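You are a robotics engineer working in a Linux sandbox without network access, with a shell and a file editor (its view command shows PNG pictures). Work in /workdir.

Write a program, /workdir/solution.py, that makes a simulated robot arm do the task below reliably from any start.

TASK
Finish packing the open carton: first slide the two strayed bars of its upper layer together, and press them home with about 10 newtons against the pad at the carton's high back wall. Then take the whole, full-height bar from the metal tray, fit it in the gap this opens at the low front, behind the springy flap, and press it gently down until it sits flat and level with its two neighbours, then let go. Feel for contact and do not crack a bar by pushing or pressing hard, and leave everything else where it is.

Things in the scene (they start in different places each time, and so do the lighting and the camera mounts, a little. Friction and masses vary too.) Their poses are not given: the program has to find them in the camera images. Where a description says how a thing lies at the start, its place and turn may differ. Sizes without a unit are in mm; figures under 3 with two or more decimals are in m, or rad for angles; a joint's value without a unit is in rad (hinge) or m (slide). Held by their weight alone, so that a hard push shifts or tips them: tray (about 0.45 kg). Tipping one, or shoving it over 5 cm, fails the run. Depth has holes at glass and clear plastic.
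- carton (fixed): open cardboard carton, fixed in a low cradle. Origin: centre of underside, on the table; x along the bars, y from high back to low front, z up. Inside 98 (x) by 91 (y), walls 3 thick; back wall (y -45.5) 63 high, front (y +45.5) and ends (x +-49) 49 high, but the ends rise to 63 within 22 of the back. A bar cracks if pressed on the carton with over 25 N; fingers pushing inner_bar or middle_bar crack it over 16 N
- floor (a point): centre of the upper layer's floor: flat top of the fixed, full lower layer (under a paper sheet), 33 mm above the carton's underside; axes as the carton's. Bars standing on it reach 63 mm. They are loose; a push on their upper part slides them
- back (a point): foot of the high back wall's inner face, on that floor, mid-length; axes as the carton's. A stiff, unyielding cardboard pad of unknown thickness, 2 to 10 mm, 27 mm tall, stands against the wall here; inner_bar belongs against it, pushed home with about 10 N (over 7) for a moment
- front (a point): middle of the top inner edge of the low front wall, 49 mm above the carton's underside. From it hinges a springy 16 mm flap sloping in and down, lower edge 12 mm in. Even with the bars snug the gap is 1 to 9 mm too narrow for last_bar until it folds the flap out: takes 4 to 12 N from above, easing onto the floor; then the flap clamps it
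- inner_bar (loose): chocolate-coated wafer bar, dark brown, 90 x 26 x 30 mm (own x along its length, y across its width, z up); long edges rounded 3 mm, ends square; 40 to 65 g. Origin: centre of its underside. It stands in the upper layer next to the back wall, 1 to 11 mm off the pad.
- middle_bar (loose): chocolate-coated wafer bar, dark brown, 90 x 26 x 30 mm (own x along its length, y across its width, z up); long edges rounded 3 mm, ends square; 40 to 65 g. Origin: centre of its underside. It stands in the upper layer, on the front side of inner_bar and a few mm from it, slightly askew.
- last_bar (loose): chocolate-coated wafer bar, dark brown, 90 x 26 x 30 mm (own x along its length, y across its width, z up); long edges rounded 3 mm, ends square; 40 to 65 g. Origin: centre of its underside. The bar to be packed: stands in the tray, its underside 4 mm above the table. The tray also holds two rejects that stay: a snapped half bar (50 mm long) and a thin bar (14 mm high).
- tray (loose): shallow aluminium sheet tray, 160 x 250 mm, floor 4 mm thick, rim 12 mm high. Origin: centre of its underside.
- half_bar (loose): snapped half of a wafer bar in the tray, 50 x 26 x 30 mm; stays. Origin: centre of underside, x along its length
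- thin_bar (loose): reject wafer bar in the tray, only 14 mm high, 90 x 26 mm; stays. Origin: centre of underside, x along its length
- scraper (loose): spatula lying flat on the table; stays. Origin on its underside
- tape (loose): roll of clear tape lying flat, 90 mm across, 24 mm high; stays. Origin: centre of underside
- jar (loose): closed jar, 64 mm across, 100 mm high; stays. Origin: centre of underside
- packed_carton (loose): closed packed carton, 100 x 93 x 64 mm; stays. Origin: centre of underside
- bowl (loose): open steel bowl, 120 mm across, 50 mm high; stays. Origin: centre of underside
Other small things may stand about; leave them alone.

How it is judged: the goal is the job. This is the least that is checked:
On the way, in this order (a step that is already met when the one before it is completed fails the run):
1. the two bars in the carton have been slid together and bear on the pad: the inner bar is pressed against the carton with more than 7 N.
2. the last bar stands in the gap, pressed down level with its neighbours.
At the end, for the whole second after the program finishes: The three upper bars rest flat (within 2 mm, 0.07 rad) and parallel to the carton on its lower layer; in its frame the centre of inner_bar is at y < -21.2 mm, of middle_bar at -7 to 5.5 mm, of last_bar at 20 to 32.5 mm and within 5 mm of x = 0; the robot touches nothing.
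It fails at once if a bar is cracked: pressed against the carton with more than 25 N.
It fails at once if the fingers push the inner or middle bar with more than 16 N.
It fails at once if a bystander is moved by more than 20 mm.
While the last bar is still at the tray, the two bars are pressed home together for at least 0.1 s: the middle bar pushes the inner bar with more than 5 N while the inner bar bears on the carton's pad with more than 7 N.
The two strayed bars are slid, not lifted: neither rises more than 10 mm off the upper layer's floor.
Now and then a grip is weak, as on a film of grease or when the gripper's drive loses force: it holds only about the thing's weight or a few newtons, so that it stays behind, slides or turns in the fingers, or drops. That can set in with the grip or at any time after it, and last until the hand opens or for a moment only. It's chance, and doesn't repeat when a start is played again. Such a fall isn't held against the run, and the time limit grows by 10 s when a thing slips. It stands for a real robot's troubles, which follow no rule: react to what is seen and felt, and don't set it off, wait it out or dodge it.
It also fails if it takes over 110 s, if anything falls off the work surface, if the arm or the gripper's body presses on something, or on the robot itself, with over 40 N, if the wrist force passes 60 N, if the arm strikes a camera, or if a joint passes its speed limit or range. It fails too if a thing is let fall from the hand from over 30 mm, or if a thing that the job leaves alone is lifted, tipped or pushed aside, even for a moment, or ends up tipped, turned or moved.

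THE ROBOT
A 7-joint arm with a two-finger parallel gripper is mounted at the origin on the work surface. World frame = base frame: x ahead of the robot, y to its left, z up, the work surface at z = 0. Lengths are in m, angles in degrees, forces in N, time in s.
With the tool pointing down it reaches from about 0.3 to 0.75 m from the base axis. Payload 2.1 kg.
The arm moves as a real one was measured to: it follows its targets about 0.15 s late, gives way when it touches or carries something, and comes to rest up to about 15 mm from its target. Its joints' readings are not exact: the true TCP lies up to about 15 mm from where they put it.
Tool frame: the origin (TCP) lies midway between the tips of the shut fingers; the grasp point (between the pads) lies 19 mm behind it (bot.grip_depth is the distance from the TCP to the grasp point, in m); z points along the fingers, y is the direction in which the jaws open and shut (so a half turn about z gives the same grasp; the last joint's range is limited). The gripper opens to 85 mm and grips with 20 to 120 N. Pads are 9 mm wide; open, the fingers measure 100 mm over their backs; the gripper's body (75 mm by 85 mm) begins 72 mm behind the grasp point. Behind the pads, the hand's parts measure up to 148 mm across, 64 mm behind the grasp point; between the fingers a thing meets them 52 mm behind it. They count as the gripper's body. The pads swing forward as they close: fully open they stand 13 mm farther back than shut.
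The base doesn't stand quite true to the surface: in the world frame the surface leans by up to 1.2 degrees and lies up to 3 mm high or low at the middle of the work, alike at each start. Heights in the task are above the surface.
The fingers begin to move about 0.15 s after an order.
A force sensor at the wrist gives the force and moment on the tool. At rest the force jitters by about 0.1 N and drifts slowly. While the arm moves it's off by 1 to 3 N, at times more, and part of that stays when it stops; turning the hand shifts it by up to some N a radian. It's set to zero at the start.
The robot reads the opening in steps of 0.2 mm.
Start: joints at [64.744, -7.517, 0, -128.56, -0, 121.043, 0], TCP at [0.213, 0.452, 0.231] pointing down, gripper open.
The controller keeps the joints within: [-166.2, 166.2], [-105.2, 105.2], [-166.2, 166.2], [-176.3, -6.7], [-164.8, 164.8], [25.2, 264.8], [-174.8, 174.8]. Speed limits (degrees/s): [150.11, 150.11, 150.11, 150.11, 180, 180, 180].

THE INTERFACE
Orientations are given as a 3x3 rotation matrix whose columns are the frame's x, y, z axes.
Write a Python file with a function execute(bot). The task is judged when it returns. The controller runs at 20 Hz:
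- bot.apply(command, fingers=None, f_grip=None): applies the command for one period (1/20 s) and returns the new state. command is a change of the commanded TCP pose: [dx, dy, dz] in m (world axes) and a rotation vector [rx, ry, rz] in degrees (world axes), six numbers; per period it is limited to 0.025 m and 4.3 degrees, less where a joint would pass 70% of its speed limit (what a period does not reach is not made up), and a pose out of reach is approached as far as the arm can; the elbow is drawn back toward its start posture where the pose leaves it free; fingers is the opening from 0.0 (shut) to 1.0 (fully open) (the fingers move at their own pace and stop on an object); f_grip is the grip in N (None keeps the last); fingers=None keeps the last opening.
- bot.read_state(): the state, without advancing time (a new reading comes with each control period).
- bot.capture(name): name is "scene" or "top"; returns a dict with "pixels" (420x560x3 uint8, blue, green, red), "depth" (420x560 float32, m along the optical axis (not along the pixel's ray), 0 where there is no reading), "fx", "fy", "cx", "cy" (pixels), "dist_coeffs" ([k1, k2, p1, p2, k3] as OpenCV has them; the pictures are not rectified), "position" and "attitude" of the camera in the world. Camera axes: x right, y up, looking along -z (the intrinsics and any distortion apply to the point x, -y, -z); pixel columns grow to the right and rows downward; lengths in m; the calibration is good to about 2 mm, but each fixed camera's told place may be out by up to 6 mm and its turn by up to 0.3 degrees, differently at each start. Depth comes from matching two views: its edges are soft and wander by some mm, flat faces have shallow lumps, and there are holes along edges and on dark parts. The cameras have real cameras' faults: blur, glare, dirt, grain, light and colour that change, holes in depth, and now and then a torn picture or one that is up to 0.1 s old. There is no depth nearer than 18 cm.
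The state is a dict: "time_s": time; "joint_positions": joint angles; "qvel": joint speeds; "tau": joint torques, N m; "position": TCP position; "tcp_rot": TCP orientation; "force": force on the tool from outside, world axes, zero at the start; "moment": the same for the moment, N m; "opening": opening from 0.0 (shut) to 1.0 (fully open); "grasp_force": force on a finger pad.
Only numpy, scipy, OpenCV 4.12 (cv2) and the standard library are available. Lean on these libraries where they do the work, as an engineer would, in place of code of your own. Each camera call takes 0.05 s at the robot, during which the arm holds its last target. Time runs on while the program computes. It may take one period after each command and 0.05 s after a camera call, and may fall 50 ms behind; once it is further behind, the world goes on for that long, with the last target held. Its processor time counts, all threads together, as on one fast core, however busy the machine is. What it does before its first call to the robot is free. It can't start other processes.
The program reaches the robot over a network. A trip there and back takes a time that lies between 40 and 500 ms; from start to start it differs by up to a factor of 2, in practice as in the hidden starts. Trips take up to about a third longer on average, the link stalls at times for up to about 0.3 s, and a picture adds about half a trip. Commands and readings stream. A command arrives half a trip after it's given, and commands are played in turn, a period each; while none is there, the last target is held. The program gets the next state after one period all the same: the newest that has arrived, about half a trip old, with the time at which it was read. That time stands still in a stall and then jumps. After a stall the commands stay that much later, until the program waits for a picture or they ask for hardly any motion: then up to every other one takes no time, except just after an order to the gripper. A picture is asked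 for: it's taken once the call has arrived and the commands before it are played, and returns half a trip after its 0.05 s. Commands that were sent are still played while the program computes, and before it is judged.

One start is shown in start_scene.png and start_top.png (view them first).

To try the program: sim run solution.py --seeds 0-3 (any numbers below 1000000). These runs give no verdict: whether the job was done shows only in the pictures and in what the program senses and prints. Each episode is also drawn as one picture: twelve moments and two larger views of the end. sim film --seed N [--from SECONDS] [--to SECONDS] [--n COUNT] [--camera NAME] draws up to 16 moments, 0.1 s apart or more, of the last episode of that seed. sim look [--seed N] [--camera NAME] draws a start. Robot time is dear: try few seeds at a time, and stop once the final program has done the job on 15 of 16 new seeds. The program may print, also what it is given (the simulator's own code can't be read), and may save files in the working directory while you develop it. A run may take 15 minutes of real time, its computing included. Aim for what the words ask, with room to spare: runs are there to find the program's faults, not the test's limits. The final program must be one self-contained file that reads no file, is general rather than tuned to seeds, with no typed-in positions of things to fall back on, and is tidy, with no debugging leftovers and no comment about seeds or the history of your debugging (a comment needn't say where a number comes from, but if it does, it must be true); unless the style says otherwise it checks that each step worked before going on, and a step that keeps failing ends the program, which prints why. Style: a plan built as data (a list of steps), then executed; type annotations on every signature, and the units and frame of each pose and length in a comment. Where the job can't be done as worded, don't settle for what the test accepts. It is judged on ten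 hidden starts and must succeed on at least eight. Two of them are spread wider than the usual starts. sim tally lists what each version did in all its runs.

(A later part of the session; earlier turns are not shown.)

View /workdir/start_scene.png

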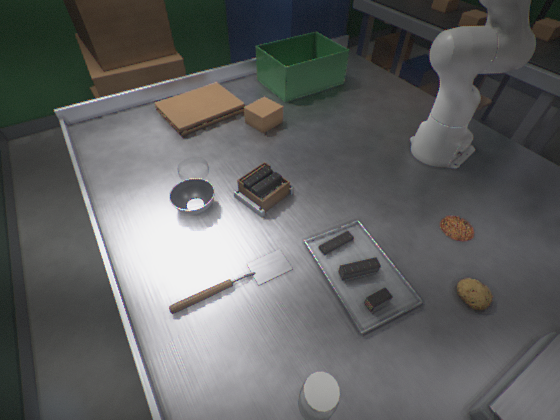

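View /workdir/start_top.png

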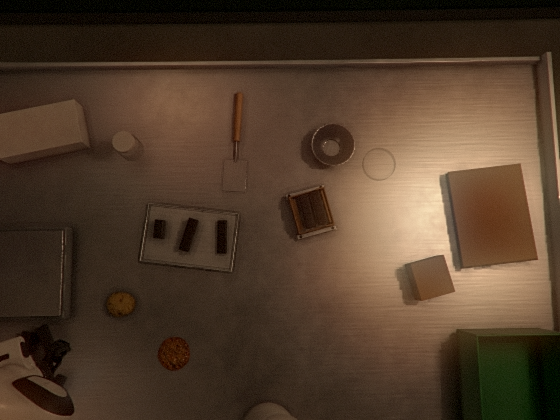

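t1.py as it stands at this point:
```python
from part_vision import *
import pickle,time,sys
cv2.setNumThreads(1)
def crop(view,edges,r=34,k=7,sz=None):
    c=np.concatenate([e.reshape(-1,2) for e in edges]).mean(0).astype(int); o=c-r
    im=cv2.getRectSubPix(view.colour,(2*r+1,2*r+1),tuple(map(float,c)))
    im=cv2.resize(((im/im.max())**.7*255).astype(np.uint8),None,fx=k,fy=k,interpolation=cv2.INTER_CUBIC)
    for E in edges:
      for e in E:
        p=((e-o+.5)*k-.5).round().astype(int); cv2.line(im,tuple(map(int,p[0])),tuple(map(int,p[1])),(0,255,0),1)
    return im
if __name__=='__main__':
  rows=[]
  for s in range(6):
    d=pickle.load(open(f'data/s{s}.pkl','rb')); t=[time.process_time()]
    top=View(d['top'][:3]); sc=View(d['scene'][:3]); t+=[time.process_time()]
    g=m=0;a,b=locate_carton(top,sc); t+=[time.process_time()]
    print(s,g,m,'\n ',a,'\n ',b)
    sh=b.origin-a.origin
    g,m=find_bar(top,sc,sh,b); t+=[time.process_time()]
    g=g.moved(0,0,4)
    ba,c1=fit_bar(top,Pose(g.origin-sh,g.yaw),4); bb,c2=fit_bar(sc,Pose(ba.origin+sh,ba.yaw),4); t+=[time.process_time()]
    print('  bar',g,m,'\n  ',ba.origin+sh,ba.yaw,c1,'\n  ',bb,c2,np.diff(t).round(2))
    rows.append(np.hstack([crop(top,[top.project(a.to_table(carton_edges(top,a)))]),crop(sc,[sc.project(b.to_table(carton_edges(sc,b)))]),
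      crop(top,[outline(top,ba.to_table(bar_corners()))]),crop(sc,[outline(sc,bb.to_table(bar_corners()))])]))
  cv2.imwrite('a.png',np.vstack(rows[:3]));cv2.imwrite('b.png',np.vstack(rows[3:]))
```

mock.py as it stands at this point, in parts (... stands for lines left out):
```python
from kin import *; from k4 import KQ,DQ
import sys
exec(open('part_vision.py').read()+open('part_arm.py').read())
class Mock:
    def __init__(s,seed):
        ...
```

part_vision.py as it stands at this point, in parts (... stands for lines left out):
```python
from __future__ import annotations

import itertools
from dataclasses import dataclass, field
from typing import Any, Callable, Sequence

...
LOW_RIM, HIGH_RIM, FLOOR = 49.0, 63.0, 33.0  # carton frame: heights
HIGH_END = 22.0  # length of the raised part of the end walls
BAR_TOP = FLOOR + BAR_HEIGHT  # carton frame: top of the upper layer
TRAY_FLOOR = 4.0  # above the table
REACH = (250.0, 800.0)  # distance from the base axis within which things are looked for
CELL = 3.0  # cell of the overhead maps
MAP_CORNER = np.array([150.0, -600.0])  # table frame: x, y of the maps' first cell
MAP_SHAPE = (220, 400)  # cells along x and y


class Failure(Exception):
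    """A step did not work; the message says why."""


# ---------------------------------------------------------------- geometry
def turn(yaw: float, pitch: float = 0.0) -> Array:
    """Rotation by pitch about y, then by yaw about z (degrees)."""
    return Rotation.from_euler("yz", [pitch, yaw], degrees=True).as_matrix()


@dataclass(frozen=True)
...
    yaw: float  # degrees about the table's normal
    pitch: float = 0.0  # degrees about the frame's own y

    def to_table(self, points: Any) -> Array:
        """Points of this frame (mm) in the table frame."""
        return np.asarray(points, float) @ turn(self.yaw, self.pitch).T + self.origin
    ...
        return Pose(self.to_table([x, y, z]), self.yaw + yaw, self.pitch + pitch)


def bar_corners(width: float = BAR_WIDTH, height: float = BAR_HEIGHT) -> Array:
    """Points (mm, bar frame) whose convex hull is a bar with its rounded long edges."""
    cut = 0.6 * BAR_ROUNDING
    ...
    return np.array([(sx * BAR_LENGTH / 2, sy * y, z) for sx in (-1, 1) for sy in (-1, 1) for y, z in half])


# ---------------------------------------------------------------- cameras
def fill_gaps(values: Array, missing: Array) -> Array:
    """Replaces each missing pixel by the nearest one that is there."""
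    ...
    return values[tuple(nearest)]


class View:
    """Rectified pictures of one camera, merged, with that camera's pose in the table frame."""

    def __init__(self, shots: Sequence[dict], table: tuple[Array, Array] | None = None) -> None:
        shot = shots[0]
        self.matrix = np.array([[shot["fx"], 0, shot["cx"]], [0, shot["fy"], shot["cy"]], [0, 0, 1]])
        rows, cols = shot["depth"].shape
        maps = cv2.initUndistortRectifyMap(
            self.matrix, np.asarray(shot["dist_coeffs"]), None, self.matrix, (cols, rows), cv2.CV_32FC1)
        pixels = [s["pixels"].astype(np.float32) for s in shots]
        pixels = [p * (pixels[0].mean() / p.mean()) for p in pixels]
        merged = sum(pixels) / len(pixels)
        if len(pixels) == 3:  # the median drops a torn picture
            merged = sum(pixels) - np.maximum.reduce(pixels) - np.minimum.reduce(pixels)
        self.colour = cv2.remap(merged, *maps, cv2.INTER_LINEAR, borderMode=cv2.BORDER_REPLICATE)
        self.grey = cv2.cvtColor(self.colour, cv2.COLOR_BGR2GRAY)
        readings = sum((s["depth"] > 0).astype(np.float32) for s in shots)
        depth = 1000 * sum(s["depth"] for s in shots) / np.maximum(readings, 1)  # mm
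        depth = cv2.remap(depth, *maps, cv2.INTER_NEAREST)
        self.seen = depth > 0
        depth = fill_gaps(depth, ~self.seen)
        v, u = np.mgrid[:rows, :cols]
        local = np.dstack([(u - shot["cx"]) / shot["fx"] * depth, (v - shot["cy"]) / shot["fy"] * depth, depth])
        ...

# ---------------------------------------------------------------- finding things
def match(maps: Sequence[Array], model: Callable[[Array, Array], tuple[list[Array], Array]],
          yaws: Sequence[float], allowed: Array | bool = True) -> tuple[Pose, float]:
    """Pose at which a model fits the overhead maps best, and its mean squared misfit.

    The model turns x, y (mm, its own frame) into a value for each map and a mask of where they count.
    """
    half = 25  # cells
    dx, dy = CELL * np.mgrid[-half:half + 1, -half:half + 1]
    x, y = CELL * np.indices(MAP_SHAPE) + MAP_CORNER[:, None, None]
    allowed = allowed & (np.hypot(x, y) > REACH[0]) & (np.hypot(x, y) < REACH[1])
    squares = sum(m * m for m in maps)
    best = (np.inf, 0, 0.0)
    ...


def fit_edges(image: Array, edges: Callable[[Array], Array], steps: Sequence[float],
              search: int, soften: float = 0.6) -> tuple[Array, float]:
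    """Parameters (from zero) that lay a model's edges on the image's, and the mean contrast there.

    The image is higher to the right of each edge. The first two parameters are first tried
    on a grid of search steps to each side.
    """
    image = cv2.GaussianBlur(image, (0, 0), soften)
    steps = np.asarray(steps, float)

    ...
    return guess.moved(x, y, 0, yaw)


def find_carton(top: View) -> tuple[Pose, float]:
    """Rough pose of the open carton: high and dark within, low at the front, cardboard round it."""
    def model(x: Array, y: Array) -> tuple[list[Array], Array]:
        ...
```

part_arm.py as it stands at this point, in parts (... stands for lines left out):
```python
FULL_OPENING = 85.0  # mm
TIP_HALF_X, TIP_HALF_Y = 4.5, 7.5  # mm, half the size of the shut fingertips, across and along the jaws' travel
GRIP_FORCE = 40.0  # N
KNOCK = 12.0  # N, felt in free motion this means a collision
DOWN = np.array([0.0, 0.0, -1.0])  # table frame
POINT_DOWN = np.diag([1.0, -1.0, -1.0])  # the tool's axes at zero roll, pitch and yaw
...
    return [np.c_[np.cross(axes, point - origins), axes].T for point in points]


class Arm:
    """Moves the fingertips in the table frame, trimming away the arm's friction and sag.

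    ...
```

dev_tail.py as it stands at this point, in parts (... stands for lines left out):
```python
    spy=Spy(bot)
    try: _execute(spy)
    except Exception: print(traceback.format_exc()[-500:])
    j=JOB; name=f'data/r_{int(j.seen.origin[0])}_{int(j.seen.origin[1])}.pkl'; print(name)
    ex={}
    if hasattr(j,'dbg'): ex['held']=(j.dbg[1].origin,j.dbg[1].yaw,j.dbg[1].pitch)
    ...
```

```bash
cd /workdir; python3 - <<'E'
v=open('part_vision.py').read()
v='''"""Packs the last wafer bar into the open carton.

The cameras find the carton and the bar; the shut fingertips then feel the carton's top, front
and end, which takes out the errors of both cameras and joints. PLAN, at the end, lists the steps.

Lengths are in mm, angles in degrees and forces in N unless a comment says otherwise. Frames:
  world   the robot's base frame.
  table   the world frame tilted and raised so that the work surface is z = 0.
  carton  origin at the centre of its underside, x along the bars, y from back to front, z up.
  bar     origin at the centre of its underside, x along its length, z up.
  hand    origin between the fingertips, y along the jaws' travel, z up.
"""
'''+v
v=v.replace("from dataclasses import dataclass, field","from dataclasses import dataclass")
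v=v.replace("TRAY_FLOOR = 4.0  # above the table\n","TRAY_HALF = (80.0, 125.0)  # tray: half its width and length\nTRAY_FLOOR, TRAY_RIM = 4.0, 12.0  # above the table\n\n# ---------------------------------------------------------------- overhead maps (mm, table frame)\n")
v=v.replace("MAP_CORNER = np.array([150.0, -600.0])  # table frame: x, y of the maps' first cell","MAP_CORNER = np.array([150.0, -600.0])  # x, y of the first cell")
v=v.replace("MAP_SHAPE = (220, 400)  # cells along x and y\n","MAP_SHAPE = (220, 400)  # cells along x and y\nMAP_POINTS = np.dstack([*(CELL * np.indices(MAP_SHAPE) + MAP_CORNER[:, None, None]), np.zeros(MAP_SHAPE)])\n")
a=v.index('def bar_corners'); b=v.index('# ---------------------------------------------------------------- cameras')
v=v[:a]+'''def bar_corners() -> Array:
    """Points (mm, bar frame) whose convex hull is a bar with its rounded long edges."""
    side, cut = BAR_WIDTH / 2, 0.6 * BAR_ROUNDING
    half = [(side - cut, 0), (side, cut), (side, BAR_HEIGHT - cut), (side - cut, BAR_HEIGHT)]
    return np.array([(sx * BAR_LENGTH / 2, sy * y, z) for sx in (-1, 1) for sy in (-1, 1) for y, z in half])


def fold(yaw: float) -> float:
    """The yaw (degrees) within a quarter turn of zero that gives the same grasp."""
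    return (yaw + 90) % 180 - 90


def cells_within(pose: Pose, half_x: float, half_y: float) -> Array:
    """Mask of the map cells in a rectangle (half sizes in mm) about a pose."""
    return (abs(pose.to_local(MAP_POINTS)[..., :2]) < (half_x, half_y)).all(-1)


def cells_along(start: Array, end: Array, margin: float) -> Array:
    """Mask of the map cells within a margin (mm) of the way between two points (mm, table frame)."""
    dx, dy = (end - start)[:2]
    middle = Pose((start + end) / 2, np.degrees(np.arctan2(dy, dx)))
    return cells_within(middle, np.hypot(dx, dy) / 2 + margin, margin)


'''+v[b:]
v=v.replace('''          yaws: Sequence[float], allowed: Array | bool = True) -> tuple[Pose, float]:''','''          radius: float, yaws: Sequence[float], allowed: Array | bool = True) -> tuple[Pose, float]:''')
v=v.replace('''a mask of where they count.
    """
    half = 25  # cells''','''a mask of where they count,
    all within radius (mm). Its origin is sought in the allowed cells, its yaw among yaws (degrees).
    """
    half = round(radius / CELL)''')
v=v.replace("    x, y = CELL * np.indices(MAP_SHAPE) + MAP_CORNER[:, None, None]\n","    x, y = MAP_POINTS[..., 0], MAP_POINTS[..., 1]\n")
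v=v.replace('''              search: int, soften: float = 0.6) -> tuple[Array, float]:''','''              search: int) -> tuple[Array, float]:''').replace("(0, 0), soften)","(0, 0), 0.6)")
a=v.index('def find_carton')
v=v[:a]+'''def find_carton(top: View, scene: View) -> tuple[Pose, Pose]:
    """The open carton's pose in the table frame as the top and the scene camera each see it."""
    def model(x: Array, y: Array) -> tuple[list[Array], Array]:
        within = (abs(x) < INSIDE_X + WALL) & (abs(y) < INSIDE_Y + WALL)
        bars = (abs(x) < BAR_LENGTH / 2) & (y > -INSIDE_Y + 8) & (y < 22)
        height = np.where(bars, BAR_TOP - 3, LOW_RIM - 4) * within  # depth smooths edges and gaps
        flap_and_back = 1.0 * (within & ((y > INSIDE_Y - 12) | (y < -INSIDE_Y + 4)))
        values = [ndimage.gaussian_filter(height, 1.5) / 20, ndimage.gaussian_filter(flap_and_back, 1)]
        return values, (abs(x) < 64) & (abs(y) < 60)

    board = np.clip(2 * top.cardboard() / (top.grey + 10), 0, 1)
    maps = [top.overhead(np.clip(top.points[..., 2], 0, 120) / 20), top.overhead(board)]
    rough = fit_carton(top, match(maps, model, 80, range(-180, 180, 10))[0], 4)
    options = []
    for flip in (0, 180):  # the right way round, it is higher at the back than at the front
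        above = fit_carton(top, rough.moved(0, 0, 0, flip), 1)
        aslant = fit_carton(scene, above, 10)
        drop = 0.0  # mm
        for view, pose in ((top, above), (scene, aslant)):
            x, y, z = pose.to_local(view.points).reshape(-1, 3).T
            back, front = (np.percentile(z[(abs(x) < 40) & (abs(y - at) < 7)], 75) for at in (-36, 36))
            drop += (back - front) / 2
        options.append((drop, above, aslant))
    drop, above, aslant = max(options, key=lambda option: option[0])
    require(drop > 4 and abs(above.yaw - aslant.yaw) < 5, "the cameras do not agree on an open carton")
    return above, aslant


def find_tray(top: View, scene: View, shift: Array) -> Pose:
    """The tray's pose (scene camera's table frame), from the ridge and the bright and dark lines of its rim.

    shift (mm) takes points from the top camera's table frame to the scene camera's.
    """
    def model(x: Array, y: Array) -> tuple[list[Array], Array]:
        outside = np.maximum(abs(x) - TRAY_HALF[0], abs(y) - TRAY_HALF[1])  # mm
        rim = np.exp(-((outside + 2) / 6) ** 2)
        return [np.maximum(rim, (outside < 0) * TRAY_FLOOR / 8), rim], abs(outside) < 18

    lines = cv2.morphologyEx(top.grey, cv2.MORPH_GRADIENT, np.ones((3, 3), np.uint8)) / (top.grey + 10)
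    maps = [scene.overhead(np.clip(scene.points[..., 2], -2, 2 * TRAY_RIM) / 8),
            top.overhead(np.clip(3 * lines, 0, 1), shift)]
    return match(maps, model, 175, range(-90, 90, 5))[0]


def fit_bar(view: View, guess: Pose) -> Pose:
    """A lying bar's pose in one camera's table frame, refined from a guess at the right height."""
    corners = bar_corners()
    (x, y, yaw), _ = fit_edges(-np.sqrt(view.grey), lambda p: outline(
        view, guess.moved(p[0], p[1], 0, p[2]).to_table(corners)), (2, 2, 3), 4)
    return guess.moved(x, y, 0, yaw)


def top_height(view: View, pose: Pose, half_x: float, half_y: float) -> float:
    """Height (mm, table frame) of what a camera sees in a rectangle (half sizes in mm) about a pose."""
    inside = (abs(pose.to_local(view.points)[..., :2]) < (half_x, half_y)).all(-1)
    return float(np.percentile(view.points[inside, 2], 70)) if inside.any() else 0.0


def find_bar(top: View, scene: View, shift: Array, allowed: Array) -> Pose:
    """Pose (scene camera's table frame) of the whole, full-height bar within the allowed map cells.

    shift (mm) takes points from the top camera's table frame to the scene camera's.
    """
    def model(x: Array, y: Array) -> tuple[list[Array], Array]:
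        bar = ndimage.gaussian_filter(1.0 * ((abs(x) < BAR_LENGTH / 2) & (abs(y) < BAR_WIDTH / 2)), 1)
        return [(2 + BAR_HEIGHT * bar) / 15, 1.2 * bar], (abs(x) < 54) & (abs(y) < 22)

    height = (top.overhead(top.points[..., 2], shift) + 2 * scene.overhead(scene.points[..., 2])) / 3
    maps = [np.clip(height, 0, 80) / 15, top.overhead(np.clip(2 * top.darkness(), 0, 1.2), shift)]
    guess = match(maps, model, 60, range(-90, 90, 10), allowed)[0]
    ends = [top_height(scene, guess.moved(x, 0), 10, 8) for x in (-27, 27)]
    require(min(ends) > BAR_HEIGHT - 9, "no whole, full-height bar is to be seen")
    base = np.mean(ends) - BAR_HEIGHT  # mm; depth is too lumpy to tell the table from the tray's floor
    guess = guess.moved(0, 0, TRAY_FLOOR if base < TRAY_RIM - 2 else base)
    above = fit_bar(top, Pose(guess.origin - shift, guess.yaw))
    aslant = fit_bar(scene, Pose(above.origin + shift, above.yaw))
    return Pose((above.origin + shift + aslant.origin) / 2, (above.yaw + aslant.yaw) / 2)


def fit_held_bar(view: View, hand: Pose, depth: float) -> Pose:
    """The held bar's pose in the hand frame; hand is in the camera's table frame, depth (mm) the grip's."""
    corners, image = bar_corners() - [0, 0, BAR_HEIGHT - depth], -np.sqrt(view.grey)
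    options = []
    for tilt in (0, -15, 15, -35, 35, -60, 60):
        (x, z, pitch), contrast = fit_edges(image, lambda p: outline(
            view, hand.moved(p[0], 0, p[1], 0, tilt + p[2]).to_table(corners)), (2, 2, 3), 6)
        options.append((contrast * (1.0 if tilt else 1.1), x, z, tilt + pitch))
    _, x, z, pitch = max(options)
    return Pose(np.array([x, 0, z]), 0, pitch).moved(0, 0, depth - BAR_HEIGHT)
'''
v=v.replace('''    """A step did not work; the message says why."""
''','''    """A step did not work; the message says why."""


def require(condition: bool, complaint: str) -> None:
    """Fails the current step unless the condition holds."""
    if not condition:
        raise Failure(complaint)
''')
v=v.replace('''        self.seen = depth > 0
        depth = fill_gaps(depth, ~self.seen)''','''        depth = fill_gaps(depth, depth <= 0)''')
v=v.replace('''class View:
    """Rectified pictures of one camera, merged, with that camera's pose in the table frame."""

    def __init__(self, shots: Sequence[dict], table: tuple[Array, Array] | None = None) -> None:
''','''class View:
    """Three rectified pictures of one camera, merged, with that camera's pose in the table frame."""

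    def __init__(self, bot: Any, camera: str, table: tuple[Array, Array] | None = None) -> None:
        """Takes the pictures. table is the table frame from an earlier view; else it is fitted anew."""
        shots = [bot.capture(camera) for _ in range(3)]
''').replace('''        merged = sum(pixels) / len(pixels)
        if len(pixels) == 3:  # the median drops a torn picture
            merged = sum(pixels) - np.maximum.reduce(pixels) - np.minimum.reduce(pixels)
''','''        merged = np.median(pixels, axis=0)  # drops a torn picture
''')
open('part_vision.py','w').write(v)

s=open('part_arm.py').read()
s=s[:s.index('class Arm:')].replace("KNOCK = 12.0  # N, felt in free motion this means a collision","KNOCK = 10.0  # N; this much against a free motion means a collision")+'''def twist(end: Array, start: Array) -> Array:
    """The shift (mm) and rotation vector (degrees) from one pose of the arm to another, in the table's axes."""
    turns = Rotation.from_euler("xyz", [end[3:], start[3:]], degrees=True)
    return np.r_[(end - start)[:3], (turns[0] * turns[1].inv()).as_rotvec(degrees=True)]


class Arm:
    """Moves the fingertips in the table frame, making up for the arm's friction and sag.

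    A pose here is [x, y, z (mm), roll, pitch, yaw (degrees)] in the table frame, as the joints tell it.
    """

    LAG = (5, 13)  # periods; the readings should show the arm where it was sent between these times ago
    TRIM_GAIN = 0.7  # 1/s
    TRIM_LIMIT = np.array([15.0, 15.0, 15.0, 2.5, 2.5, 2.5])  # mm and degrees
    REVERSAL = 0.001  # rad that a joint is asked to turn before its friction is made up in full

    def __init__(self, bot: Any, axes: Array, origin: Array) -> None:
        """axes and origin (mm) place the table frame in the world frame."""
        self.bot, self.axes, self.origin = bot, axes, origin
        self.to_table = np.kron(np.eye(2), axes.T)  # turns twists from the world's axes to the table's
        self.forces: list[Array] = []  # N, table frame
        self.read(bot.read_state())
        self.fresh = True  # whether the last period brought a new reading
        self.rest = self.force()  # N, the force read when touching nothing
        self.target = self.sent = self.pose  # where it should be, and what the controller was told
        self.recent = [self.target] * self.LAG[1]
        self.trim = np.zeros(6)  # twist that makes up for steady errors
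        self.drag = np.zeros(7)  # signed share of each joint's friction that is made up
        self.jaws = FULL_OPENING  # mm, as ordered
        self.holding = False

    def read(self, state: dict) -> None:
        """Takes in a state of the robot."""
        self.state, self.time = state, state["time_s"]
        attitude = Rotation.from_matrix(self.axes.T @ state["tcp_rot"] @ POINT_DOWN)
        self.tip = self.axes.T @ (1000 * state["position"] - self.origin)  # mm
        self.pose = np.r_[self.tip, attitude.as_euler("xyz", degrees=True)]
        self.opening = FULL_OPENING * state["opening"]  # mm
        self.forces.append(self.axes.T @ state["force"])

    def force(self, periods: int = 3) -> Array:
        """Force on the tool (N, table frame), averaged over the last periods."""
        return np.mean(self.forces[-periods:], axis=0)

    def resistance(self, direction: Array) -> float:
        """Force (N) that opposes a motion along a direction (table frame)."""
        return float((self.rest - self.force()) @ direction)

    def friction_lead(self, wanted: Array) -> Array:
        """The twist by which the order must lead the target for the joints to make the wanted twist."""
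        joints, point = np.radians(self.state["joint_positions"]), self.state["position"]
        tip, flange = (self.to_table @ jacobian for jacobian in jacobians(
            joints, point, point - FLANGE_TO_TIP * self.state["tcp_rot"][:, 2]))
        inverse = np.linalg.pinv(tip)
        elbow = (inverse @ tip - np.eye(7))[:, 2] * ELBOW_RETURN * joints[2]
        self.drag = np.clip(self.drag + (inverse @ (TO_SI * wanted) + elbow) / self.REVERSAL, -1, 1)
        stiffness = JOINT_STIFFNESS + flange.T @ FLANGE_STIFFNESS @ flange
        return tip @ np.linalg.solve(stiffness, 0.95 * JOINT_FRICTION * self.drag) / TO_SI

    def tick(self, target: Array, probing: Array | None = None, touching: bool = False) -> None:
        """One period toward a pose. No error is corrected along the probing direction, and none when touching."""
        step, self.target = twist(target, self.target), target
        self.recent = self.recent[1:] + [target]
        due = np.array(self.recent[:-self.LAG[0]])
        error = twist(np.clip(self.pose, due.min(0), due.max(0)), self.pose) * (self.fresh and not touching)
        if probing is not None:
            error[:3] -= probing * (probing @ error[:3])
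        error /= max(1.0, np.linalg.norm(error[:3]) / 3, np.linalg.norm(error[3:]))  # to 3 mm and 1 degree
        self.trim = np.clip(self.trim + self.TRIM_GAIN * PERIOD * error, -self.TRIM_LIMIT, self.TRIM_LIMIT)
        lead = self.trim + self.friction_lead(step + 0.1 * error)
        attitude = Rotation.from_rotvec(lead[3:], degrees=True) * Rotation.from_euler("xyz", target[3:], degrees=True)
        order = np.r_[target[:3] + lead[:3], attitude.as_euler("xyz", degrees=True)]
        command = self.to_table.T @ twist(order, self.sent) / [1000, 1000, 1000, 1, 1, 1]  # m and degrees
        self.sent, before = order, self.time
        self.read(self.bot.apply(command, self.jaws / FULL_OPENING, GRIP_FORCE))
        self.fresh = self.time > before
        if self.holding and self.opening < BAR_WIDTH / 2:
            self.holding = False
            raise Failure("the bar slipped out of the fingers")

    def wait(self, seconds: float) -> None:
        """Holds the target."""
        for _ in range(round(seconds / PERIOD)):
            self.tick(self.target)

    def move(self, point: Array, yaw: float | None = None, pitch: float | None = None,
             speed: float = 120.0, within: float | None = None) -> None:
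        """Moves straight to a point (mm, table frame) at a mean speed (mm/s), turning to yaw and pitch (degrees).

        With within (mm) it waits until it is that near; without, the next motion follows at once.
        """
        start = self.target
        end = np.r_[point, 0.0, start[4] if pitch is None else pitch, start[5] if yaw is None else yaw]
        distance = np.linalg.norm((end - start)[:3])
        seconds = max(distance / speed, np.sqrt(distance / 150), abs(end - start)[3:].max() / 35)
        for u in np.linspace(0, 1, int(seconds / PERIOD) + 2)[1:]:
            self.tick(start + (end - start) * u * u * (3 - 2 * u))
            if self.resistance((end - start)[:3] / max(distance, 1.0)) > KNOCK:
                self.relax()
                raise Failure("the hand knocked against something")
        if within is not None:
            self.settle(within)

    def settle(self, within: float) -> None:
        """Waits until the fingertips are within a distance (mm) of the target, and notes the force at rest."""
        good = 0
        for _ in range(round(3.0 / PERIOD)):
            self.tick(self.target)
            error = abs(self.pose - self.target)
            good = good + 1 if error[:3].max() < within and error[3:].max() < 0.6 * within else 0
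            if good >= 6:
                break
            if np.linalg.norm(self.force() - self.rest) > KNOCK + 4:
                self.relax()
                raise Failure("the hand knocked against something")
        miss = np.linalg.norm(self.tip - self.target[:3])
        require(miss < within + 3, f"the arm stays {miss:.0f} mm from its target")
        self.rest = self.force(5)

    def relax(self) -> None:
        """Takes the target back to where the fingertips are, which unloads a contact."""
        self.target = np.r_[self.tip, self.target[3:]]
        self.recent = [self.target] * self.LAG[1]

    def advance(self, direction: Array, speed: float) -> None:
        """One period along a direction (table frame) at a speed (mm/s); stands still while the readings stall."""
        step = np.r_[direction, 0, 0, 0] * speed * PERIOD * self.fresh
        self.tick(self.target + step, direction, self.resistance(direction) > 1.5)

    def feel(self, direction: Array, travel: float, speed: float) -> Array:
        """Moves up to travel (mm) at a speed (mm/s) until it touches; returns the place (mm, table frame)."""
        start = self.target[:3]
        while self.resistance(direction) < 2.5:
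            if (self.target[:3] - start) @ direction > travel + 10:
                raise Failure("the expected contact was not felt")
            self.advance(direction, speed)
        self.relax()
        return self.tip

    def press(self, direction: Array, force: float, travel: float, speed: float, hold: float,
              enough: Callable[[], bool] | None = None) -> float:
        """Pushes along a direction until a force (N) has stood for hold (s), then eases off.

        It also ends once enough() has been true that long, or travel (mm) is used up. speed is in mm/s.
        Returns the force (N) felt at the end.
        """
        start, held, deadline = self.tip, 0.0, self.time + travel / speed + 8
        while True:
            felt = self.resistance(direction)
            done = felt > force - 0.7 or (enough is not None and enough())
            held = held + PERIOD * self.fresh if done else 0.0
            if held > hold or (self.tip - start) @ direction > travel or self.time > deadline:
                self.relax()
                return felt
            self.advance(direction, -speed if felt > force + 2 else 0.0 if done else min(1.2 * (force - felt), speed))

    def set_jaws(self, opening: float) -> None:
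        """Orders an opening (mm) and waits until the fingers are there or have stopped on something."""
        self.jaws, seen = opening, [self.opening]
        for _ in range(round(2.5 / PERIOD)):
            self.tick(self.target, touching=True)
            if self.fresh:
                seen.append(self.opening)
            stopped = len(seen) > 4 and np.ptp(seen[-4:]) < 0.3 and abs(seen[-1] - seen[0]) > 2
            if stopped or abs(self.opening - opening) < 1.5:
                return
'''
open('part_arm.py','w').write(s)
E
cat > part_task.py <<'E'


# ---------------------------------------------------------------- the steps
TRAVEL_HEIGHT = 135.0  # mm above the table, of the empty fingertips
CARRY_HEIGHT = LOW_RIM + 9  # mm above the table, of the carried bar's underside
PUSH_HEIGHT = LOW_RIM + 4  # mm, carton frame: fingertips that pass over the low walls
LOOKOUT = 125.0  # mm, carton frame: y at which the held bar is shown to the camera
GRIP_DEPTH = 10.0  # mm below the bar's top; shallow, as the back finger must stay above the middle bar
HOME_FORCE = 10.3  # N, on the two strayed bars
SEAT_FORCE = 16.0  # N, the most that the last bar is pressed down with
LEVEL = 1.2  # mm by which the last bar's top may differ from its neighbours'


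class Job:
    """What is known about the scene; the steps fill it in. Poses are in the table frame unless noted."""

    arm: Arm
    park: Array  # the arm's start pose, from which it hides nothing
    top: View
    scene: View
    shift: Array  # mm, from the top camera's table frame to the scene camera's
    seen: Pose  # the carton, for the scene camera
    carton: Pose  # the carton, for the arm's joint readings
    bar: Pose  # the last bar where it lies, for the scene camera
    face: float  # mm, carton frame: y of the middle bar's front face once it is home
    held: Pose  # the last bar in the hand frame

    def __init__(self, bot: Any) -> None:
        self.bot = bot

    def go(self, x: float, y: float, z: float, **how: float) -> None:
        """Moves the fingertips to a point (mm, carton frame), with the options of Arm.move."""
        self.arm.move(self.carton.to_table([x, y, z]), **how)

    def way(self, x: float, y: float) -> Array:
        """A level direction of the carton frame, in the table frame."""
        return turn(self.carton.yaw) @ [x, y, 0]

    def where(self) -> Array:
        """The fingertips' place (mm, carton frame)."""
        return self.carton.to_local(self.arm.tip)

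    def offset(self) -> Array:
        """From the scene camera's table frame to that of the joint readings (mm)."""
        return self.carton.origin - self.seen.origin


def survey(job: Job) -> str:
    """Finds the carton, and the whole bar in the tray."""
    job.top, job.scene = top, scene = View(job.bot, "top"), View(job.bot, "scene")
    above, aslant = find_carton(top, scene)
    job.shift = aslant.origin - above.origin
    job.seen = Pose(aslant.origin, (above.yaw + aslant.yaw) / 2)
    job.carton = Pose((above.origin + aslant.origin) / 2, job.seen.yaw)
    job.bar = find_bar(top, scene, job.shift, cells_within(find_tray(top, scene, job.shift), *TRAY_HALF))
    axes = Rotation.from_matrix([top.table[0], scene.table[0]]).mean().as_matrix()
    job.arm = Arm(job.bot, axes, (top.table[1] + scene.table[1]) / 2)
    job.park = job.arm.pose
    return f"carton at {job.seen}, bar at {job.bar}"


def feel_top(job: Job) -> str:
    """Touches the top of the two strayed bars, which fixes the carton's height."""
    job.arm.jaws = 0.0
    job.go(0, -6, TRAVEL_HEIGHT + 15, yaw=fold(job.carton.yaw), speed=250)
    job.go(0, -6, BAR_TOP + 28, within=3)
    error = job.carton.to_local(job.arm.feel(DOWN, 50, 11))[2] - BAR_TOP
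    require(abs(error) < 24, f"touched something {error:.0f} mm off the bars' height")
    job.carton = job.carton.moved(0, 0, error)
    job.go(0, -6, BAR_TOP + 16)
    return f"{error:+.1f} mm from where it was seen"


def feel_front(job: Job) -> str:
    """Touches the front wall from outside, which fixes the carton's y."""
    touch = INSIDE_Y + WALL + TIP_HALF_Y
    job.go(0, touch + 24, BAR_TOP + 16)
    job.go(0, touch + 24, LOW_RIM - 8, within=3)
    error = job.carton.to_local(job.arm.feel(job.way(0, -1), 48, 15))[1] - touch
    job.carton = job.carton.moved(0, error)
    job.go(0, touch + 5, LOW_RIM - 6)
    return f"{error:+.1f} mm from where it was seen"


def push_home(job: Job) -> str:
    """Slides the two bars back and presses them against the pad."""
    job.go(0, INSIDE_Y + WALL + TIP_HALF_Y + 5, PUSH_HEIGHT, within=1.5)
    job.go(0, INSIDE_Y + 1, PUSH_HEIGHT, speed=25, within=2)
    force = job.arm.press(job.way(0, -1), HOME_FORCE, 38, 9, 0.5)
    job.face = job.where()[1] - TIP_HALF_Y
    pad = job.face + INSIDE_Y - 2 * BAR_WIDTH  # mm
    job.go(0, job.face + TIP_HALF_Y + 4, PUSH_HEIGHT)
    require(force > 8.5, f"the bars took only {force:.1f} N")
    require(-1 < pad < 12.5, f"the bars stopped {pad:.1f} mm from the back wall, which no pad explains")
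    return f"{force:.1f} N against a pad of {pad:.1f} mm"


def feel_end(job: Job) -> str:
    """Touches an end wall from within the gap, which fixes the carton's x."""
    y, touch = job.face + TIP_HALF_Y + 4, INSIDE_X - TIP_HALF_X
    job.go(touch - 26, y, PUSH_HEIGHT)
    job.go(touch - 26, y, LOW_RIM - 4, within=2)
    error = job.carton.to_local(job.arm.feel(job.way(1, 0), 50, 15))[0] - touch
    job.carton = job.carton.moved(error, 0)
    job.go(touch - 9, y + 1, LOW_RIM - 2, within=3)
    job.go(touch - 9, y + 3, TRAVEL_HEIGHT)
    return f"{error:+.1f} mm from where it was seen"


def grasp(job: Job) -> str:
    """Feels the last bar's top and grips it just below."""
    arm, bar = job.arm, Pose(job.bar.origin + job.offset(), fold(job.bar.yaw))
    arm.jaws = 0.0
    arm.move(np.r_[bar.origin[:2], TRAVEL_HEIGHT + job.carton.origin[2]], bar.yaw, 0, speed=220)
    arm.move(bar.to_table([0, 0, BAR_HEIGHT + 14]), within=2)
    error = bar.to_local(arm.feel(DOWN, 24, 9))[2] - BAR_HEIGHT
    require(error > -11, "the bar is not of full height")
    bar = bar.moved(0, 0, error)
    arm.move(bar.to_table([0, 0, BAR_HEIGHT + 6]), within=3)
    arm.set_jaws(BAR_WIDTH + 24)
    arm.move(bar.to_table([0, 0, BAR_HEIGHT - GRIP_DEPTH]), speed=25, within=1)
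    arm.set_jaws(0)
    require(arm.opening > BAR_WIDTH - 6, "the fingers missed the bar")
    require(arm.opening < BAR_WIDTH + 0.5, f"the fingers stop {arm.opening:.1f} mm apart: the bar is not upright")
    x, _, z = bar.to_local(arm.tip)
    job.held, arm.holding = Pose(np.array([-x, 0, -z]), 0), True
    return f"gripped {BAR_HEIGHT - z:.1f} mm deep"


def carry(job: Job) -> str:
    """Carries the bar to the carton's front and looks, from its side, how it sits in the fingers."""
    arm, lookout = job.arm, job.seen.to_table([0, LOOKOUT, 0])
    route = cells_along(job.bar.origin, lookout, 60) | cells_along(lookout, job.seen.origin, 55)
    heights = np.minimum(job.top.overhead(job.top.points[..., 2], job.shift),
                         job.scene.overhead(job.scene.points[..., 2]))
    obstacle = heights[route & ~cells_within(job.seen, 70, 70)].max()
    height = np.clip(obstacle + 15, CARRY_HEIGHT, 120) - job.held.origin[2]  # mm, of the fingertips
    arm.move(np.r_[arm.target[:2], job.carton.origin[2] + height], speed=50, within=4)
    eye = job.scene.centre - lookout
    job.go(0, LOOKOUT, height, yaw=fold(np.degrees(np.arctan2(eye[1], eye[0])) + 90), speed=100, within=1.5)
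    arm.wait(0.2)
    view = View(job.bot, "scene", job.scene.table)
    arm.wait(0.1)
    hand = Pose(arm.tip - job.offset(), arm.pose[5], arm.pose[4])
    held = fit_held_bar(view, hand, BAR_HEIGHT + job.held.origin[2])
    report = f"it sits {np.round(held.origin - job.held.origin, 1)} mm and {held.pitch:.1f} degrees off the grasp"
    require(abs(held.pitch) < 25, report)
    # Small differences in pitch and height are within the camera's error; there the grasp is trusted.
    slid = abs(held.pitch) > 3 or abs(held.origin[2] - job.held.origin[2]) > 6
    job.held = held if slid else Pose(np.array([held.origin[0], 0, job.held.origin[2]]), 0)
    return report


def bring_bar(job: Job, y: float, z: float, **how: float) -> None:
    """Brings the held bar, level and square, to x = 0 and y, z (mm, carton frame)."""
    yaw, pitch = fold(job.carton.yaw), -job.held.pitch
    job.arm.move(job.carton.to_table([0, y, z]) - turn(yaw, pitch) @ job.held.origin, yaw, pitch, **how)


def line_up(job: Job) -> str:
    """Brings the bar in over the front wall until it is just short of the middle bar."""
    y = job.face + BAR_WIDTH / 2 + 1.5
    bring_bar(job, y + 22, max(job.carton.to_local(job.arm.target[:3])[2] + job.held.origin[2], CARRY_HEIGHT))
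    bring_bar(job, y + 12, CARRY_HEIGHT, within=2)
    bring_bar(job, y, CARRY_HEIGHT - 2, speed=15, within=0.8)
    return "over the gap"


def set_down(job: Job) -> str:
    """Lowers the bar until the flap or the back finger stops it, and lets go."""
    arm = job.arm
    force = arm.press(DOWN, 4.0, 22, 6, 0.1)
    underside = job.where()[2] + (turn(0, arm.pose[4]) @ job.held.origin)[2]
    arm.holding = False
    arm.set_jaws(BAR_WIDTH + 12)
    require(arm.opening > BAR_WIDTH + 6, "the fingers did not open")
    arm.move(arm.target[:3] + [0, 0, 24], speed=40)
    return f"let go with its underside at {underside:.1f} mm, under {force:.1f} N"


def press_down(job: Job, x: float) -> tuple[float, float]:
    """Presses on the last bar at x (mm, carton frame); returns the force (N) and how proud it stays (mm)."""
    job.go(x, job.face + BAR_WIDTH / 2 + 0.5, job.carton.to_local(job.arm.target[:3])[2], within=1.5)
    force = job.arm.press(DOWN, SEAT_FORCE, job.where()[2] - BAR_TOP + 5, 6, 0.3,
                          lambda: job.where()[2] < BAR_TOP + 0.6 and job.arm.resistance(DOWN) > 5)
    return force, job.where()[2] - BAR_TOP


def seat(job: Job) -> str:
    """Presses the bar down past the flap with the shut fingertips until it is level."""
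    job.go(0, job.face + BAR_WIDTH / 2 + 0.5, BAR_TOP + 24, yaw=fold(job.carton.yaw), pitch=0, within=3)
    job.arm.set_jaws(0)
    force, proud = press_down(job, 0)
    job.arm.move(job.arm.tip + [0, 0, 7])
    require(proud > -2 * LEVEL, "there is no upright bar in the gap")
    require(proud < 2 * LEVEL, f"the bar stays {proud:.1f} mm proud under {force:.1f} N")
    return f"{proud:+.1f} mm from level under {force:.1f} N"


def check_level(job: Job) -> str:
    """Feels both ends of the bar, and presses down one that stands proud."""
    y, ends = job.face + BAR_WIDTH / 2 + 0.5, []
    for x in (-32.0, 32.0):
        job.go(x, y, BAR_TOP + 8, speed=60, within=2)
        proud = job.carton.to_local(job.arm.feel(DOWN, 10, 6))[2] - BAR_TOP
        job.go(x, y, BAR_TOP + 8, within=3)
        if proud > LEVEL:
            proud = press_down(job, x)[1]
            job.go(x, y, BAR_TOP + 8, within=3)
        require(abs(proud) < 1.5 * LEVEL, f"an end of the bar is {proud:+.1f} mm from level")
        ends.append(proud)
    return f"its ends are {ends[0]:+.1f} and {ends[1]:+.1f} mm from level"


def withdraw(job: Job) -> str:
    """Lifts the hand clear."""
    job.arm.move(np.r_[job.arm.target[:2], TRAVEL_HEIGHT + job.carton.origin[2]], within=5)
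    return "the hand is clear"


# ---------------------------------------------------------------- remedies
def rise(job: Job) -> None:
    """Lifts the empty hand straight up, away from whatever it touches."""
    job.arm.relax()
    job.arm.move(np.r_[job.arm.target[:2], max(job.arm.target[2], TRAVEL_HEIGHT)], speed=80)


def put_back(job: Job) -> None:
    """Takes a badly held bar back to where it lay, and lowers it until it rests there."""
    arm = job.arm
    arm.relax()
    arm.move(arm.target[:3] + [0, 0, 25], speed=50)
    arm.move(np.r_[(job.bar.origin + job.offset())[:2], arm.target[2]], fold(job.bar.yaw), 0, speed=100, within=3)
    rest = job.bar.origin[2] + job.offset()[2] + BAR_HEIGHT - GRIP_DEPTH  # mm, fingertips' height at the grasp
    arm.press(DOWN, 6.0, arm.tip[2] - rest, 14, 0.2)


def find_bar_again(job: Job) -> Action:
    """Lets go, clears the view and looks for the last bar; returns the step to go on with."""
    arm, lost_at = job.arm, job.arm.tip - job.offset()
    if arm.holding:
        with contextlib.suppress(Failure):  # if it drops on the way, it is found all the same
            put_back(job)
        arm.holding = False
    if arm.opening > BAR_WIDTH / 2:
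        arm.set_jaws(BAR_WIDTH + 24)
    rise(job)
    arm.move(job.park[:3], job.park[5], 0, speed=250)
    arm.wait(0.4)
    top, scene = View(job.bot, "top", job.top.table), View(job.bot, "scene", job.scene.table)
    gap = job.seen.moved(0, job.face + BAR_WIDTH / 2)
    if top_height(scene, gap, 30, 6) > BAR_TOP - 6:
        job.go(0, job.face + BAR_WIDTH / 2, TRAVEL_HEIGHT + 15, yaw=fold(job.carton.yaw), speed=250)
        return seat
    near = cells_along(job.bar.origin, lost_at, 110) & ~cells_within(job.seen, INSIDE_X + 8, INSIDE_Y + 8)
    job.bar = find_bar(top, scene, job.shift, near)
    return grasp


def centre_bar(job: Job) -> Action:
    """Nudges in an end of the last bar that has come to lie on an end wall; returns the step to go on with."""
    y, above = job.face + BAR_WIDTH / 2 + 0.5, BAR_TOP + 26
    job.go(job.where()[0], y, above)
    for side in (1, -1):
        outside = INSIDE_X + TIP_HALF_X + 14
        job.go(side * outside, y, above, within=3)
        job.go(side * outside, y, PUSH_HEIGHT + 2, speed=40, within=2)
        job.arm.press(job.way(-side, 0), 12.0, 14 + 2.5, 7, 0.2)
        job.go(side * (outside - 6), y, PUSH_HEIGHT + 4)
        job.go(side * (outside - 6), y, above, within=3)
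    return seat


# ---------------------------------------------------------------- the plan
Action = Callable[[Job], str]  # does a step, raises Failure if it did not work, and says what it found


@dataclass(frozen=True)
class Step:
    """A step of the plan. After a failure its remedy runs and may name the step to go on with."""

    action: Action
    remedy: Callable[[Job], Action | None] | None = None
    tries: int = 2


PLAN: list[Step] = [
    Step(survey, tries=3),
    Step(feel_top, rise),
    Step(feel_front, rise),
    Step(push_home, rise),
    Step(feel_end, rise),
    Step(grasp, find_bar_again, tries=3),
    Step(carry, find_bar_again, tries=3),
    Step(line_up, find_bar_again),
    Step(set_down, find_bar_again),
    Step(seat, centre_bar, tries=3),
    Step(check_level, centre_bar),
    Step(withdraw),
]


def execute(bot: Any) -> None:
    """Runs the plan, and stops with a reason if a step keeps failing."""
    job, actions = Job(bot), [step.action for step in PLAN]
    failures, index = [0] * len(PLAN), 0
    while index < len(PLAN):
        step = PLAN[index]
        name = step.action.__name__
        try:
            report = step.action(job)
            print(f"{bot.read_state()['time_s']:5.1f} s  {name}: {report}")
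            index += 1
        except Failure as failure:
            print(f"{bot.read_state()['time_s']:5.1f} s  {name} failed: {failure}")
            failures[index] += 1
            try:
                require(failures[index] < step.tries, f"it failed {failures[index]} times")
                resume = step.remedy(job) if step.remedy else None
            except Failure as reason:
                print(f"Stopped at {name}: {reason}.")
                return
            index = actions.index(resume) if resume else index
    print("The carton is packed.")
E
python3 - <<'E'
v=open('/workdir/part_vision.py').read()
v=v.replace("import itertools\n","import contextlib\nimport itertools\n")
v=v.replace('''    def to_table(self, points''','''    def __str__(self) -> str:
        return f"({self.origin[0]:.0f}, {self.origin[1]:.0f}) mm, {self.yaw:.1f} degrees"

    def to_table(self, points''')
open('/workdir/part_vision.py','w').write(v)
E
cat > dev_tail.py <<'E'

import pickle, traceback, functools
np.set_printoptions(precision=2, suppress=True)
_execute = execute
class Spy:
    def __init__(s, bot): s.b=bot; s.log=[]; s.shots=[]; s.tag=''; s.grip_depth=bot.grip_depth
    def read_state(s): return s.b.read_state()
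    def capture(s,n):
        c=s.b.capture(n); s.shots.append((n,s.tag,len(s.log),c)); return c
    def apply(s,*a):
        a=HOOK(s,a)
        st=s.b.apply(*a); s.log.append(dict(st,tag=s.tag,target=JOB.arm.target,sent=JOB.arm.sent)); return st
HOOK=lambda s,a:a
_init=Job.__init__
def _i(self,bot):
    global JOB; JOB=self; _init(self,bot)
Job.__init__=_i
def print_tag(*a):
    _print(*a); JOB.bot.tag=str(len(JOB.bot.log))+':'+str(a[0])[9:18]
_print=print; print=print_tag
EX={}
_fhb=fit_held_bar
def fit_held_bar(view,hand,depth):
    h=_fhb(view,hand,depth); EX['held']=(hand.to_table(h.origin),hand.yaw,hand.pitch+h.pitch); EX['hand']=(hand.origin,hand.yaw,hand.pitch,depth); EX['nshot']=len(JOB.bot.shots); EX['blind']=JOB.held.origin[0]; return h
def probe(job):
    y = job.face + 14.5
    bring_bar(job,y,46.5,speed=12,within=1.5); x0=job.carton.to_local(job.arm.target[:3])[0]
    job.arm.press(job.way(1,0),2.2,10,5,0); x=job.where()[0]
    bring_bar(job,y,46.5,within=1.5)
    EX['true']=4.3-x
    return f'TRUE held x {4.3-x:.1f}  vision {-x0:.1f} blind {EX["blind"]:.1f}'
def execute(bot):
    spy=Spy(bot)
    try: _execute(spy)
    except Exception: _print(traceback.format_exc()[-900:])
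    j=JOB
    if spy.read_state()['time_s']<100 and hasattr(j,'arm'):
        j.arm.holding=False; rise(j); j.arm.move(j.park[:3],j.park[5],speed=300); j.arm.wait(.3)
        for n in ('top','scene'): [spy.capture(n) for _ in range(3)]
    if not hasattr(j,'arm'): pickle.dump(dict(shots=spy.shots),open('data/fail.pkl','wb')); return
    name=f'data/r_{int(j.seen.origin[0])}_{int(j.seen.origin[1])}.pkl'; _print(name)
    pickle.dump(dict(EX,log=spy.log,shots=spy.shots,axes=j.arm.axes,origin=j.arm.origin,felt=(j.carton.origin,j.carton.yaw),seen=(j.seen.origin,j.seen.yaw),table=j.scene.table),open(name,'wb'))
E
cat > t1.py <<'E'
from part_vision import *
import part_vision as pv
import pickle,time,sys
cv2.setNumThreads(1)
class B:
    def __init__(s,shots): s.s=list(shots)
    def capture(s,n): return s.s.pop(0)
V=lambda shots,t=None:View(B(shots),'',t)
def crop(view,edges,r=34,k=7,sz=None):
    c=np.concatenate([e.reshape(-1,2) for e in edges]).mean(0).astype(int); o=c-r
    im=cv2.getRectSubPix(view.colour,(2*r+1,2*r+1),tuple(map(float,c)))
    im=cv2.resize(((im/im.max())**.7*255).astype(np.uint8),None,fx=k,fy=k,interpolation=cv2.INTER_CUBIC)
    for E in edges:
      for e in E:
        p=((e-o+.5)*k-.5).round().astype(int); cv2.line(im,tuple(map(int,p[0])),tuple(map(int,p[1])),(0,255,0),1)
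    return im
if __name__=='__main__':
  rows=[]
  _m=pv.match
  def m(maps,model,r,yaws,allowed=True):
    p,c=_m(maps,model,r,yaws,allowed); p2,c2=_m(maps,model,r,yaws,allowed&~cells_within(p,45,45)); print(f'   r{r}: {c:.2f} next {c2:.2f}',end=''); return p,c
  pv.match=m
  for f in sys.argv[1:]:
    d=pickle.load(open(f,'rb'))
    if 'shots' in d: d={n:[s[3] for s in d['shots'] if s[0]==n] for n in('top','scene')}
    top=V(d['top'][:3]); sc=V(d['scene'][:3])
    a,b=find_carton(top,sc); sh=b.origin-a.origin; tr=find_tray(top,sc,sh); bar=find_bar(top,sc,sh,cells_within(tr,*TRAY_HALF))
    print('\n',f,b,round(b.yaw-a.yaw,1),sh.round(),tr,bar,[round(top_height(sc,bar.moved(x,0),10,8)) for x in(-27,27)])
    R=np.array([[-80,-125,12],[80,-125,12],[80,125,12],[-80,125,12]]); R=top.project(tr.to_table(R)-sh)
    rows.append(crop(top,[np.stack([R,np.roll(R,1,0)],1),outline(top,bar.to_table(bar_corners())-sh)],r=60,k=3))
  rows+=[0*rows[0]]*(-len(rows)%5)
  cv2.imwrite('a.png',np.vstack([np.hstack(rows[i:i+5]) for i in range(0,len(rows),5)]))
E
python3 t1.py data/s?.pkl
```

View /workdir/a.png

```text
   r80: 0.54 next 0.91   r175: 0.24 next 0.30   r60: 0.40 next 0.60
 data/s0.pkl (619, -242) mm, 18.9 degrees 0.4 [-12.  -2.   0.] (549, 84) mm, 0.0 degrees (553, 11) mm, 5.9 degrees [35, 33]
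   r80: 0.54 next 0.66   r175: 0.26 next 0.31   r60: 0.41 next 0.55
 data/s1.pkl (515, -313) mm, 3.4 degrees 0.8 [1. 7. 0.] (513, 45) mm, -5.0 degrees (514, 134) mm, -13.0 degrees [33, 34]
   r80: 0.38 next 0.86   r175: 0.17 next 0.32   r60: 0.31 next 0.51
 data/s2.pkl (535, -65) mm, 12.7 degrees 1.3 [ 5. -8.  0.] (495, 276) mm, -10.0 degrees (509, 274) mm, -23.2 degrees [35, 34]
   r80: 0.31 next 0.91   r175: 0.22 next 0.31   r60: 0.31 next 0.45
 data/s3.pkl (450, -92) mm, 19.6 degrees 0.3 [-10.  -2.   0.] (429, 219) mm, 0.0 degrees (436, 136) mm, -8.4 degrees [34, 35]
   r80: 0.50 next 0.78   r175: 0.23 next 0.31   r60: 0.38 next 0.50
 data/s4.pkl (527, -207) mm, 13.3 degrees 1.0 [ 0. -2.  0.] (570, 87) mm, -10.0 degrees (586, 168) mm, -15.4 degrees [35, 34]
   r80: 0.36 next 0.86   r175: 0.23 next 0.32   r60: 0.30 next 0.53
 data/s5.pkl (503, -68) mm, -17.2 degrees 0.5 [ 3. -1.  0.] (438, 306) mm, -10.0 degrees (416, 223) mm, -11.6 degrees [34, 35]
```

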